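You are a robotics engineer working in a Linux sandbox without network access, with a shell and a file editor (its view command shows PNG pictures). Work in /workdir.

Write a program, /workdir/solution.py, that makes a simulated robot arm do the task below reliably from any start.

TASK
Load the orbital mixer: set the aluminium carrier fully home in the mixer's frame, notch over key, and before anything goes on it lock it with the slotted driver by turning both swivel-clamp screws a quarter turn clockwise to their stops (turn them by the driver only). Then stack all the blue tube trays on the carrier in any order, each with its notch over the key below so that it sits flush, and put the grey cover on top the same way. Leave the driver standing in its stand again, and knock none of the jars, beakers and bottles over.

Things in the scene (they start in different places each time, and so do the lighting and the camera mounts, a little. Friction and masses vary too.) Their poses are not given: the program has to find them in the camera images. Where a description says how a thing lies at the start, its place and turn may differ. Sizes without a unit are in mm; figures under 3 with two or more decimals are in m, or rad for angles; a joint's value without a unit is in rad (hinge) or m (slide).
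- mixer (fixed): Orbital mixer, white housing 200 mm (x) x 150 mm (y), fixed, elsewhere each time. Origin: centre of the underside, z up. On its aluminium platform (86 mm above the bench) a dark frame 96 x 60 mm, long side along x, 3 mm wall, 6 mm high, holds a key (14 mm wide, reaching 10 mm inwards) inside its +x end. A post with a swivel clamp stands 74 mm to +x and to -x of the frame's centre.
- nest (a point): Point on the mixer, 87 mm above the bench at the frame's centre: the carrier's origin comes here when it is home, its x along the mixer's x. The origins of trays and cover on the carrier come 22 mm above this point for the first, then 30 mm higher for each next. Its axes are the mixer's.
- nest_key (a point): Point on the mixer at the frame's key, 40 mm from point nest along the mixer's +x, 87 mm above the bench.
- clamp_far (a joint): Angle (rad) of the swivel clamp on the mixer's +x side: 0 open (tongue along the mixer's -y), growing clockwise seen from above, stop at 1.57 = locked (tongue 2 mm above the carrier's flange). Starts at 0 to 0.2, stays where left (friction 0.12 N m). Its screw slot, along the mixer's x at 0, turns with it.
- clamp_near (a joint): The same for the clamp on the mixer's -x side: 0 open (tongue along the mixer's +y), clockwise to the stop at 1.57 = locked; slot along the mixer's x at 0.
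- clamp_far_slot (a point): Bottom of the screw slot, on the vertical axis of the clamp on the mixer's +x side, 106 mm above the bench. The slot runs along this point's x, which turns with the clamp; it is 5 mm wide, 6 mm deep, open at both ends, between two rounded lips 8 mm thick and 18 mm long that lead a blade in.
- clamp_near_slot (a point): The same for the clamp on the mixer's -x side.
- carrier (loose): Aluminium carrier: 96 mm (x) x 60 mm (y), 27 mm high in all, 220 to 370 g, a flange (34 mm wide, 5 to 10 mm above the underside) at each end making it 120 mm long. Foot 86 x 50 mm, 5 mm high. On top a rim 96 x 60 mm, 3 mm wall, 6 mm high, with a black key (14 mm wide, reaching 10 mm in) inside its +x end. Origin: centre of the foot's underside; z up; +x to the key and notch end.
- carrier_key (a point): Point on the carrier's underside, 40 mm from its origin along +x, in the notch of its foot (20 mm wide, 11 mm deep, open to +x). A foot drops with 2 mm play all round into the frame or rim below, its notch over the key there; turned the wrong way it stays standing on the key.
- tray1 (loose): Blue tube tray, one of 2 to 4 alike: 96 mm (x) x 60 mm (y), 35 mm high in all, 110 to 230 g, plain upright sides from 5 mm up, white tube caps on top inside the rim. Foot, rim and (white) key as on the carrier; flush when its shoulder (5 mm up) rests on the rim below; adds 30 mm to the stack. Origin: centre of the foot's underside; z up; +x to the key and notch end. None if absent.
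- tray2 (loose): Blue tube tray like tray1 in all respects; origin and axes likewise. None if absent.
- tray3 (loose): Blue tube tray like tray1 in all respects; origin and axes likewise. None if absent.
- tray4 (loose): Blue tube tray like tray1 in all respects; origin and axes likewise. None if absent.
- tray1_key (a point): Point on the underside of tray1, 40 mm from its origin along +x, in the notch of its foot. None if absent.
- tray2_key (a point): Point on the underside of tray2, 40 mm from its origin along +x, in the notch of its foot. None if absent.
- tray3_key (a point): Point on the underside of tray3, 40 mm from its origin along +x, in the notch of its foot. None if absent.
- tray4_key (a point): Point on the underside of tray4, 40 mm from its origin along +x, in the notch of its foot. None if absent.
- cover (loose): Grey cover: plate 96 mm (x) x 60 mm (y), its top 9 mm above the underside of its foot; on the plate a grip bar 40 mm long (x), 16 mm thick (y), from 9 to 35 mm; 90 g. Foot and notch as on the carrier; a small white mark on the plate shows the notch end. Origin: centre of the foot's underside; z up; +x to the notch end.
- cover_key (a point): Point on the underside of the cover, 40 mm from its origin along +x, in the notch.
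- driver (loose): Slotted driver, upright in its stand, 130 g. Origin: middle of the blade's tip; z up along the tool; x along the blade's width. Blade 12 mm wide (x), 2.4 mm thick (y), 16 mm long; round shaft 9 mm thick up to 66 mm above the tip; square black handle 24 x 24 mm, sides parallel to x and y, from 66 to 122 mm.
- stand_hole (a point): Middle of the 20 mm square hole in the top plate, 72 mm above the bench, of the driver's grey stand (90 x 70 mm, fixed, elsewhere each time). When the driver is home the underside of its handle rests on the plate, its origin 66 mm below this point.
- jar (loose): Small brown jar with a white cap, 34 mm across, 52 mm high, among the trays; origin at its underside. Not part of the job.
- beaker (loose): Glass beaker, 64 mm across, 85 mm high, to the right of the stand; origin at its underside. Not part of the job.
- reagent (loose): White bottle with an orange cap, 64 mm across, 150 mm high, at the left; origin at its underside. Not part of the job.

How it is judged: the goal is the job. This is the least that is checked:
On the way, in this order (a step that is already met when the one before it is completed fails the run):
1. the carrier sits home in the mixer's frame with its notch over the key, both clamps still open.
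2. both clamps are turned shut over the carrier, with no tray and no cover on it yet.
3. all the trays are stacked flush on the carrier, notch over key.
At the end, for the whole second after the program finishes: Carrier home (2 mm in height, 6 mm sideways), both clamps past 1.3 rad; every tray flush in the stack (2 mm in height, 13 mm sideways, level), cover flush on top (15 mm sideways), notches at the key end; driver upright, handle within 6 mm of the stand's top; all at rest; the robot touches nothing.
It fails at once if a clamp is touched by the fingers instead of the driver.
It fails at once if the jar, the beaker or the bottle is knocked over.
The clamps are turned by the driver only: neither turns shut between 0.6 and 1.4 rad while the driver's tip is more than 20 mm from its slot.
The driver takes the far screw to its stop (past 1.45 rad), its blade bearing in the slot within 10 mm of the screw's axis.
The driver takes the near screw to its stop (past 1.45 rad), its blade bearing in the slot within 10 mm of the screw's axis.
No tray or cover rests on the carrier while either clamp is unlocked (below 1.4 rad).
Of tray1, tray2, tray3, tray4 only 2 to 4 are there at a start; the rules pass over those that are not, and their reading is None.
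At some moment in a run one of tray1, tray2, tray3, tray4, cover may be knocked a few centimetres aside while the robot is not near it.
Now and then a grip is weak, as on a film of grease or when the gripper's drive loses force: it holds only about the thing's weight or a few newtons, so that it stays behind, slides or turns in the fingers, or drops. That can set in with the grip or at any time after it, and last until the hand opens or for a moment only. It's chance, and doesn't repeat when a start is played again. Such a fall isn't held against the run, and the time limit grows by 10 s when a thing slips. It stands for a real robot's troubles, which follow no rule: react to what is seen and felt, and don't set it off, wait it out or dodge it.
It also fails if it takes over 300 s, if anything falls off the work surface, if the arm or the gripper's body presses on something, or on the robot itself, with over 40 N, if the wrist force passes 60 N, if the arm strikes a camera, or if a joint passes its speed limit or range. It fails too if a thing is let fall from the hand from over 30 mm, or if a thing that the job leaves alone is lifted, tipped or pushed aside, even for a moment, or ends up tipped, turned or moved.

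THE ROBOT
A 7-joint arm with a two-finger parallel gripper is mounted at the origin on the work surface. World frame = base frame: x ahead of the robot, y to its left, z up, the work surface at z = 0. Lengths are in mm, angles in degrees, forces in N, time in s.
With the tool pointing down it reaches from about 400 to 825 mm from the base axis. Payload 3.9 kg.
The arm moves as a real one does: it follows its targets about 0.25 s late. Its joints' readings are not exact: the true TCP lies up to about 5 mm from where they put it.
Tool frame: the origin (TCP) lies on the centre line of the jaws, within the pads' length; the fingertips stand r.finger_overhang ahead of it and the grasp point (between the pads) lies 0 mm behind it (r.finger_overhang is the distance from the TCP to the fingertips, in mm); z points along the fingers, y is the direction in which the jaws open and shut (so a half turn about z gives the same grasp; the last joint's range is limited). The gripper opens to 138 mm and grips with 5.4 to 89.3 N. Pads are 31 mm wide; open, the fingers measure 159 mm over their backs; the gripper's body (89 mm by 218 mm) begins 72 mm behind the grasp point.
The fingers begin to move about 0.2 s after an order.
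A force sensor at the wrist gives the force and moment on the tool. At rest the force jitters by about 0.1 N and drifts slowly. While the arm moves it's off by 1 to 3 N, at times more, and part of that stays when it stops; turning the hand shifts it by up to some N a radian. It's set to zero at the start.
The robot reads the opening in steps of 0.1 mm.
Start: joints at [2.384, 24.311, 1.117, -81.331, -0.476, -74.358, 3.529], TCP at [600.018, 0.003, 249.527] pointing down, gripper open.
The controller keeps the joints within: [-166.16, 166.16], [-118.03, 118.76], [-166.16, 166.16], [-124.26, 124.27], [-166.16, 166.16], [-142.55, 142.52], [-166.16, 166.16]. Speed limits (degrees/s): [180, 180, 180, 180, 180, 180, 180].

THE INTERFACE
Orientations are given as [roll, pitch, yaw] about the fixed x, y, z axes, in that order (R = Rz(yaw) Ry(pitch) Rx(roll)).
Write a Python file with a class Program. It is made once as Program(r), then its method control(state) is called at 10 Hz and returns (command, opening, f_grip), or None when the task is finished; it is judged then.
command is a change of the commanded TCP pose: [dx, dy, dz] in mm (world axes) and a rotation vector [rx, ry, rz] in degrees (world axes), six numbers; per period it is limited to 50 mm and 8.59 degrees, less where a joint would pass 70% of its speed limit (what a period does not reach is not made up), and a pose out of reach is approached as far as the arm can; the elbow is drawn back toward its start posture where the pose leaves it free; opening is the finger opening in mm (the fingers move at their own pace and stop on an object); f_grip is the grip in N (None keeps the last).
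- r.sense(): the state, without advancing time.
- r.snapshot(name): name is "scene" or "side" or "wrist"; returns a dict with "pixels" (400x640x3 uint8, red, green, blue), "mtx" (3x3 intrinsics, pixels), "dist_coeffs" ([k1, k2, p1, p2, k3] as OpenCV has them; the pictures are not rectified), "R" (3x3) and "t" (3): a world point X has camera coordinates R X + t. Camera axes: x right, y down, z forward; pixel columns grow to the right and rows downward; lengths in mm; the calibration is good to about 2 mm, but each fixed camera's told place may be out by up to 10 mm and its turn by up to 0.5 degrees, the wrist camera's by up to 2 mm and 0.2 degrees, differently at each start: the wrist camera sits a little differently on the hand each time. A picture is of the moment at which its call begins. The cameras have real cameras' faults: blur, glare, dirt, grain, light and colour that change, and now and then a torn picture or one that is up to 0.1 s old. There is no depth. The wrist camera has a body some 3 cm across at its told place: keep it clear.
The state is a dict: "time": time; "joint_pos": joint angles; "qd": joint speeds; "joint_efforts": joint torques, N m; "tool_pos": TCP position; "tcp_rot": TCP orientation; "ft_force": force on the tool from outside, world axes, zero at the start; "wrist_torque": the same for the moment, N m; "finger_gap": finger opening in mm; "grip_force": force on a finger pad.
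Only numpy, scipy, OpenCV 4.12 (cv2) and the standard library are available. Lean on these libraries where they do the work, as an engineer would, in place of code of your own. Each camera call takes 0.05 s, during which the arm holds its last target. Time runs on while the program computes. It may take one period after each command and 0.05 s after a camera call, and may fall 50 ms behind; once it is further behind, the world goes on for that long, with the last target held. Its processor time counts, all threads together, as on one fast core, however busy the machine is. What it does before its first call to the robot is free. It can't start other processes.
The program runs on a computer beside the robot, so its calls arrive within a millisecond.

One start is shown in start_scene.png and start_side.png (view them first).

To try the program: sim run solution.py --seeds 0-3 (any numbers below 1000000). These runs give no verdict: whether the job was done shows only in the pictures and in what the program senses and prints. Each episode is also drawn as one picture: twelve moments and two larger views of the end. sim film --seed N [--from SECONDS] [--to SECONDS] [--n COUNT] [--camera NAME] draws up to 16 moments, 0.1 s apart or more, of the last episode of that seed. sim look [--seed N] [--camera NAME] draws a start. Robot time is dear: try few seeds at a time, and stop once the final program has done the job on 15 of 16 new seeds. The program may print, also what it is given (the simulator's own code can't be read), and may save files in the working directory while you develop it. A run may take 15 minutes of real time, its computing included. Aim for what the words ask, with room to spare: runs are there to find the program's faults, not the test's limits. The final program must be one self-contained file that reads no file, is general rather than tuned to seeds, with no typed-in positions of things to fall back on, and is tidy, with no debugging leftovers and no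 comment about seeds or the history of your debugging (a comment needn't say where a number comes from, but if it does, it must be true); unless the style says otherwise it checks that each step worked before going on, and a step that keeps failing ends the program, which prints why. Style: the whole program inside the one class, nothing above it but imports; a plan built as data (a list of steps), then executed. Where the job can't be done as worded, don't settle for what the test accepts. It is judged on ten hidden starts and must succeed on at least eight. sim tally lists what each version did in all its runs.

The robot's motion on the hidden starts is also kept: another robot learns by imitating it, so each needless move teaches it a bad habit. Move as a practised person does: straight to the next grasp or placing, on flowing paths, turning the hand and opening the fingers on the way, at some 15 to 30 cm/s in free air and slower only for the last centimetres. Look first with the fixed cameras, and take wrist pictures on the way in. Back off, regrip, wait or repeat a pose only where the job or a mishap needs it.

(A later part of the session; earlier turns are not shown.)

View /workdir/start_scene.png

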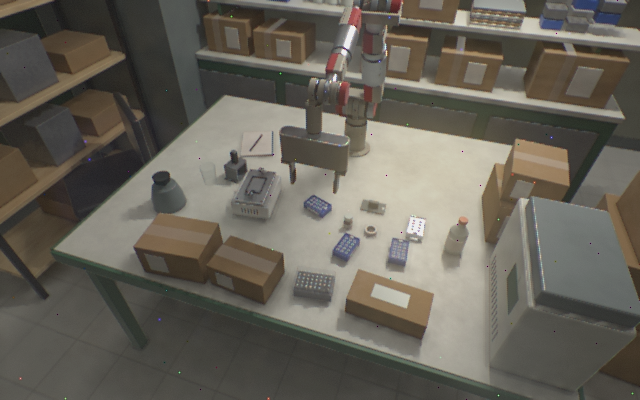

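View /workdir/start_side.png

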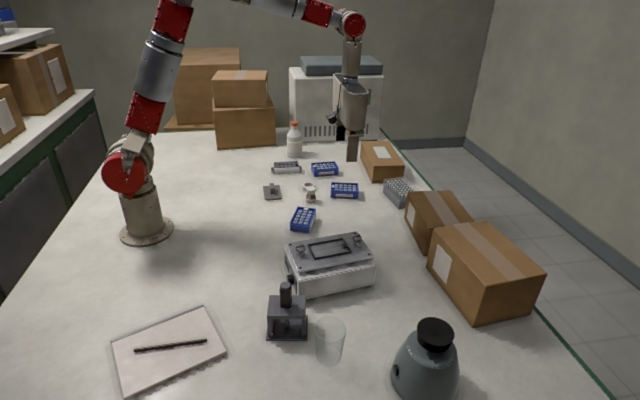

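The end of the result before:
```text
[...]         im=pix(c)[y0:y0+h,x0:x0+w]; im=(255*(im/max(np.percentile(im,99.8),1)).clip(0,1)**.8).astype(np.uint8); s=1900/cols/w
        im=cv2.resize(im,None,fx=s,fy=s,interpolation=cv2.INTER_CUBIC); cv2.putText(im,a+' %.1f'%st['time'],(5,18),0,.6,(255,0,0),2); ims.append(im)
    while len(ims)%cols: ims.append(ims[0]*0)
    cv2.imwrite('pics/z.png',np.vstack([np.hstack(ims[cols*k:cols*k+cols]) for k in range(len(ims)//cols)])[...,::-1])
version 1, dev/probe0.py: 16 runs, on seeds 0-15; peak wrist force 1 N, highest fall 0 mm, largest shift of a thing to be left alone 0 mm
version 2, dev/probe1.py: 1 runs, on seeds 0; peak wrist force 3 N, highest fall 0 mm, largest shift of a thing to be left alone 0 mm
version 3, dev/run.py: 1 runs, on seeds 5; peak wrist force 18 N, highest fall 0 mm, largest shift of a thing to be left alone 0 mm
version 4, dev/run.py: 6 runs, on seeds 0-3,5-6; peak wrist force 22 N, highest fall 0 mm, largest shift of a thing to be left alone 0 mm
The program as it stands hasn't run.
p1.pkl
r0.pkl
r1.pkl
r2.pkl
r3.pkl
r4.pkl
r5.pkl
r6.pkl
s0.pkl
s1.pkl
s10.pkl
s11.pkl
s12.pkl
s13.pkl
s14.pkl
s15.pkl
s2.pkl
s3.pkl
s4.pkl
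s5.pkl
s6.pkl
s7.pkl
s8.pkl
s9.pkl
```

```bash
cd /workdir && sed -n 742,790p solution.py; time sim run dev/run.py --seeds 3,7,8,10
```

```text
            coords[3] = along + self.wrap(coords[3] - along, 90)
        distance = np.linalg.norm(view.eye - self.apply(pose, self.models[kind][:, :3]).mean(0))
        error = np.hypot(2 * spread, 0.2 * (distance / 200) ** 2 + 0.008 * view.speed) / quality ** 2
        thing.sightings = (thing.sightings + [(coords, error)])[-40 if stacked else -5:]
        thing.pose, thing.seen = self.merge(thing.sightings), view.time
        return True

    def merge(self, sightings):
        """The weighted mean of the heaviest group of sightings that agree."""
        values, errors = (np.array(column) for column in zip(*sightings))
        offsets, weights = values - values[:, None], errors ** -2
        offsets[..., 3] = self.wrap(offsets[..., 3])
        agree = np.all(np.abs(offsets) < 2 + errors, axis=2)
        best = (agree @ weights[:, :2].min(1)).argmax()
        return self.pose(*values[best] + np.average(offsets[best], axis=0, weights=weights * agree[best, :, None]))

    def search(self, view, thing, guess):
        """The best upright pose of a thing near a guess, for each level it may lie on."""
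        kind = thing.kind
        steps = np.arange(-14, 15.0) if kind == "driver" else np.arange(-78, 79, 3.0)
        xs, ys, yaws = guess[0, 3] + steps, guess[1, 3] + steps, self.yaws(kind, 7.5)
        levels = [guess[2, 3]]
        if thing.astray:
            levels = [self.bench_height(), self.bench_height() + 30]
            if np.linalg.norm(guess[:2, 3] - self.stack[0].pose[:2, 3]) < 190:
                levels[1:] = {self.bench_height() + 90, self.stack[-1].pose[2, 3] + self.RISE[self.stack[-1].kind] + 3}
        for z in levels:
            scores = self.scores(view, kind, xs, ys, z, yaws)
            for other in self.things:
                if other is not thing and other.kind == kind and abs(other.pose[2, 3] - z) < 25:
                    scores[:, np.hypot(xs[:, None] - other.pose[0, 3], ys - other.pose[1, 3]) < 45] = -1
            k, i, j = np.unravel_index(scores.argmax(), scores.shape)
            yield self.pose(xs[i], ys[j], z, yaws[k])

    def check_held(self):
        """If the jaws have shut, the part has fallen on whatever was below it."""
        if self.state["finger_gap"] < self.width - 5:
            part, self.held = self.held, None
            x, y, _, yaw = self.coords(part.pose)[:4]
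            below = self.obstacles(part)
            part.pose = self.pose(x, y, below[np.hypot(below[:, 0] - x, below[:, 1] - y) < 40, 2].max(initial=0), yaw)
            part.astray = True
            if part.kind == "driver":
                part.pose, part.astray = self.only("stand").pose @ self.pose(z=self.DRIVER_HOME), False
            raise self.Setback("it slipped out of the fingers")

    def slipping(self):
        self.check_held()
        slid = np.linalg.norm((self.grip - self.first_grip)[:3, 3])
seed 3: ran (85.2 s, 2.6 s of it while the program computed)
  peaks (forces smoothed over 0.04 s; joint_speed as a share of its limit): {'wrist_N': 20.14, 'joint_speed': 0.5}
  printed:
    15.3 s, load carrier: it slipped out of the fingers
    18.9 s, load carrier: the grip was weak
    Mixer loaded with 3 trays.
    log 7 t 83.7
seed 7: ran (101.39 s, 2.39 s of it while the program computed)
  peaks (forces smoothed over 0.04 s; joint_speed as a share of its limit): {'wrist_N': 20.73, 'joint_speed': 0.48}
  printed:
    7.8 s, load carrier: it slipped out of the fingers
    30.5 s, lock far: no stop was felt
    Mixer loaded with 4 trays.
    log 9 t 99.9
seed 8: ran (89.82 s, 2.42 s of it while the program computed)
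  peaks (forces smoothed over 0.04 s; joint_speed as a share of its limit): {'wrist_N': 16.93, 'joint_speed': 0.47}
  printed:
    59.5 s, load tray: it slipped out of the fingers
    Mixer loaded with 4 trays.
    log 10 t 88.3
seed 10: ran (97.2 s, 2.35 s of it while the program computed)
  peaks (forces smoothed over 0.04 s; joint_speed as a share of its limit): {'wrist_N': 22.18, 'joint_speed': 0.46}
  printed:
    25.1 s, lock far: the grip was weak
    89.9 s, load cover: the grip was weak
    Mixer loaded with 4 trays.
    log 8 t 95.7
seed 3 drawn, picture: /workdir/pics/film_28_3.png
seed 7 drawn, picture: /workdir/pics/film_28_7.png
seed 8 drawn, picture: /workdir/pics/film_28_8.png
seed 10 drawn, picture: /workdir/pics/film_28_10.png
4 run

real	2m45.317s
user	0m0.028s
sys	0m0.004s
```

```bash
cd /workdir && python3 dev/sum.py 7 9 | cut -c1-170; sim tally | tail -2
```

View /workdir/pics/film_28_7.png

```text
== log 7 cpu max [60, 61, 62, 64, 2201]
4.7 #16 grasp carrier 470.6 392.0 27.7 -80.0 270 0 10.7
6.8 #20 grip 95.7 0.92 -0.07 -26.2 | -0.33 -0.30 -26.8 [1.6s wait 0 off 1.4 -0.6]
10.1 #32 rest 0.79 470.4 311.9 1.7 9.9 | 0.91 470.8 311.2 2.3 9.5 -0.95 -1.4
12.6 #42 grasp carrier 470.6 312.3 22.7 9.8 0 0 26.6
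14.5 #45 grip 59.8 0.87 0.97 -20.9 | 1.1 -0.05 -20.5 [5.3s wait 3 off 1.5 -1.9]
16.4 #54 grasp carrier 474.5 305.2 22.7 7.8 0 0 17.5
18.0 #56 grip 59.8 0.82 -0.05 -21.2 | 0.19 -0.08 -21.1 [2.4s wait 0 off 1.1 0.9]
18.9 #59 grip 59.8 0.86 0.59 -21.4 | 0.80 -0.06 -21.0
24.4 #75 insert True -1.1 -0.11 -0.06 0.27 -0.03 -21.9 0.03 0.02 0.00 [2.3s wait 4 off 0.0 -0.0] heldq 0.74/0.82
24.8 #76 rest 0.88 556.1 -229.6 88.1 2.2 | 0.86 556.0 -229.5 88.1 2.2 0.28 0.25
24.8 #76 seated carrier 0.01 0.01 -1.2 -0.31 0.00 -0.00
26.8 #84 grasp driver 462.3 -370.5 99.2 -8.1 0 0 28.5
28.7 #86 grip 23.9 0.60 -0.08 -92.3 | 0.55 0.03 -92.3 [1.4s wait 2 off 0.1 -0.1]
32.2 #97 insert True -1.2 0.06 -0.15 0.55 0.02 -92.3 0.00 0.00 -0.00 [1.6s wait 2 off 0.1 -0.1] heldq 0.47/0.60
   turn end 122 torque med 0.14 last 0.20 side 1.4
39.1 #109 insert True -1.2 0.97 -0.44 0.55 0.05 -92.3 0.01 0.00 -0.00 [1.6s wait 2 off 0.2 0.1] heldq 0.56/0.71
   turn end 122 torque med 0.14 last 0.21 side 3.5
46.9 #122 insert True -0.09 0.07 -0.18 0.55 0.05 -92.3 0.00 0.00 -0.00 [2.3s wait 0 off 0.1 -0.0] heldq 0.56/0.67
47.2 #123 rest 0.59 463.3 -370.9 8.1 -2.4 | 0.66 463.2 -377.4 8.2 -1.9 -0.10 -3.1
47.2 #123 stowed 0.44 -0.28 0.90
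49.4 #131 grasp tray 495.0 10.4 24.2 -5.2 0 0 53.7
51.1 #134 grip 59.9 0.95 0.45 -22.0 | 0.41 0.00 -22.5 [1.2s wait 0 off 0.7 -0.4]
54.8 #145 insert True 0.84 0.22 -0.03 0.41 0.01 -22.5 0.01 0.00 0.00 [1.8s wait 5 off 0.1 -0.0] heldq 0.85/0.94
55.2 #146 rest 0.85 556.3 -229.6 110.8 2.3 | 0.83 555.9 -229.7 110.6 2.4 0.50 -0.05
55.2 #146 seated tray 0.16 -0.01 0.67 0.10 0.00 0.00
57.4 #155 grasp tray 487.5 142.8 23.7 1.6 180 0 23.8
59.1 #157 grip 59.9 0.90 0.20 -22.1 | 0.02 -0.02 -22.5 [1.2s wait 0 off 0.8 -0.2]
64.6 #175 insert True -0.20 0.06 -0.20 0.08 -0.09 -22.5 180.0 -0.00 -0.00 [1.8s wait 5 off 0.8 2.1] heldq 0.84/0.96
65.0 #176 rest 0.86 556.6 -229.8 140.6 2.4 | 0.86 556.7 -229.9 140.6 2.4 -0.09 -0.13
65.0 #176 seated tray 0.35 -0.23 -0.22 0.03 -0.00 -0.00
67.1 #184 grasp tray 629.4 -1.5 23.8 -85.3 0 0 51.7
68.9 #187 grip 59.9 0.88 0.07 -21.9 | -0.49 -0.13 -22.1 [1.3s wait 1 off 0.7 -0.4]
72.9 #199 insert True 0.44 2.0 2.0 -0.50 -0.03 -22.0 -0.02 0.00 0.00 [1.7s wait 4 off -0.6 0.3] heldq 0.87/0.92
73.3 #200 rest 0.87 558.6 -227.7 170.8 2.5 | 0.87 558.2 -228.0 170.7 2.5 0.60 -0.37
73.3 #200 seated tray 2.0 2.0 0.20 0.14 0.00 -0.00
75.9 #212 grasp cover 610.4 279.4 27.6 33.6 0 0 56.0
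77.6 #215 grip 15.9 0.88 1.3 -25.5 | 1.3 0.05 -25.5 [1.2s wait 0 off 1.8 -0.4]
82.1 #230 insert True -0.57 0.14 0.03 1.2 0.05 -25.8 0.03 0.00 -0.00 [1.5s wait 1 off 0.1 0.3] heldq 0.74/0.94
82.4 #231 rest 0.76 558.8 -227.6 200.3 2.2 | 0.78 558.1 -228.1 201.6 3.0 3.4 -1.1
82.4 #231 seated cover 0.22 0.12 -0.48 -0.27 0.00 -0.00
== log 9 cpu max [50, 53, 58, 59, 2095]
4.5 #16 grasp carrier 463.0 349.4 23.4 -22.5 0 -22 10.6
6.8 #20 grip 59.8 0.86 0.00 -21.1 | 0.19 -0.04 -21.1 [1.6s wait 0 off 1.0 0.1]
8.7 #27 grasp carrier 451.4 330.5 23.4 -23.1 0 0 31.4
10.8 #32 grip 59.8 0.87 -0.11 -21.3 | 0.11 -0.02 -21.7 [3.1s wait 0 off -7.1 -5.6]
16.1 #48 insert True -0.49 0.53 -0.20 0.08 0.05 -21.6 0.06 0.02 -0.00 [2.1s wait 2 off -0.0 -0.0] heldq 0.81/0.86
16.4 #49 rest 0.81 609.6 -200.0 89.1 -7.6 | 0.84 609.4 -200.0 88.9 -7.6 0.34 -0.17
16.4 #49 seated carrier 0.59 -0.04 -0.73 -0.07 0.00 -0.00
18.7 #58 grasp driver 416.8 -385.9 99.2 -3.7 0 0 99.0
20.7 #60 grip 23.8 0.60 -0.53 -92.2 | -0.05 0.02 -92.2 [1.5s wait 3 off -0.2 -1.0]
24.6 #73 insert True -0.71 0.33 0.41 -0.05 0.07 -92.2 0.01 -0.00 -0.00 [1.5s wait 1 off 0.2 0.1] heldq 0.49/0.61
   turn end 6 torque med 0.01 last 0.01 side 0.3
26.4 #75 grip 23.8 0.63 -0.05 -92.2 | 0.08 0.10 -92.2
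   turn end 141 torque med -0.01 last -0.00 side 1.9
34.4 #87 insert True -0.83 1.00 -0.57 0.08 0.11 -92.2 -0.00 0.00 -0.01 [1.5s wait 1 off 0.0 -0.8] heldq 0.48/0.64
   turn end 123 torque med 0.12 last 0.21 side 2.4
41.0 #99 insert True -1.2 0.81 -0.03 0.08 0.09 -92.2 0.00 0.00 -0.01 [1.4s wait 0 off 0.2 0.2] heldq 0.62/0.68
   turn end 123 torque med 0.13 last 0.20 side 3.6
49.0 #113 insert True -0.12 0.06 -0.12 0.08 0.10 -92.2 0.00 0.00 -0.01 [2.5s wait 2 off 0.1 -0.1] heldq 0.61/0.69
49.4 #114 rest 0.56 418.4 -385.8 8.6 -14.3 | 0.50 417.8 -387.5 9.3 -14.8 0.12 -0.87
49.4 #114 stowed 1.1 -0.26 1.4
51.6 #123 grasp tray 472.4 -30.0 23.8 -56.6 0 0 38.7
53.2 #125 grip 59.9 0.91 -0.06 -22.3 | -0.17 0.04 -22.6 [1.1s wait 0 off 0.3 -0.2]
56.4 #135 insert True 4.5 3.7 1.1 -0.21 0.13 -22.7 -0.03 0.00 -0.00 [1.3s wait 2 off 3.3 1.9] heldq 0.84/0.90
58.5 #137 insert True -0.19 0.55 1.6 -0.15 0.13 -22.6 -0.03 0.00 -0.00 [1.5s wait 3 off -0.0 -0.0] heldq 0.87/0.90
58.9 #138 rest 0.84 610.2 -198.4 111.0 -7.6 | 0.84 610.0 -198.6 110.9 -7.6 0.19 -0.50
58.9 #138 seated tray 0.35 1.7 -0.12 -0.01 0.00 -0.00
61.0 #146 grasp tray 639.2 176.9 23.6 55.9 0 0 77.4
62.9 #149 grip 59.9 0.94 0.97 -21.5 | 1.3 0.16 -21.2 [1.3s wait 1 off 1.5 -1.1]
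66.7 #162 insert True -0.09 0.28 -0.09 1.2 0.16 -21.2 0.08 0.00 -0.00 [1.4s wait 1 off 0.3 0.2] heldq 0.84/0.95
67.0 #163 rest 0.84 610.5 -198.5 141.0 -7.6 | 0.82 610.0 -198.4 140.7 -7.6 0.65 -0.11
67.0 #163 seated tray 0.34 -0.07 0.05 0.02 0.00 -0.00
70.3 #176 grasp tray 572.0 -17.7 23.4 -168.1 0 0 30.7
72.2 #178 grip 59.9 0.85 -0.35 -21.4 | -0.26 0.06 -21.0 [1.4s wait 2 off 0.5 0.4]
78.5 #195 insert True 0.26 2.2 -0.67 -0.41 0.11 -21.1 0.04 0.00 -0.00 [2.8s wait 14 off -0.3 1.3] heldq 0.84/0.90
78.8 #196 rest 0.85 612.7 -199.0 171.1 -7.7 | 0.86 612.3 -199.2 170.9 -7.6 0.55 -0.35
78.8 #196 seated tray 2.2 -0.25 0.03 -0.07 0.00 -0.00
82.5 #210 grasp tray 611.1 325.8 23.2 185.1 0 0 31.5
84.5 #213 grip 59.9 0.86 -3.3 -20.2 | -2.9 0.15 -19.2 [1.5s wait 3 off 0.2 -0.1]
89.8 #231 insert True -0.03 0.48 -0.17 -3.2 0.14 -19.5 0.27 0.00 -0.00 [1.5s wait 2 off 0.3 0.5] heldq 0.82/0.95
90.1 #232 rest 0.85 612.9 -199.2 200.7 -7.7 | 0.88 612.3 -199.0 200.4 -7.7 0.82 0.14
90.1 #232 seated tray 0.22 -0.12 -0.35 -0.04 0.00 0.00
92.6 #244 grasp cover 436.2 113.8 27.4 -53.1 0 0 92.0
94.2 #246 grip 15.9 0.77 -0.08 -26.3 | -0.09 0.13 -26.3 [1.1s wait 0 off 0.7 1.9]
98.3 #258 insert True -0.15 -0.05 -0.06 -0.33 0.12 -26.6 0.13 0.00 -0.00 [1.8s wait 4 off 0.2 0.0] heldq 0.78/0.90
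98.7 #259 rest 0.70 612.9 -198.5 230.5 -8.7 | 0.74 612.2 -199.1 232.5 -7.8 3.9 -0.73
98.7 #259 seated cover -0.07 0.64 -0.24 -0.95 0.00 -0.00
version 4, dev/run.py: 10 runs, on seeds 0-3,5-8,10; peak wrist force 22 N, highest fall 52 mm, largest shift of a thing to be left alone 0 mm
The program as it stands hasn't run.
```

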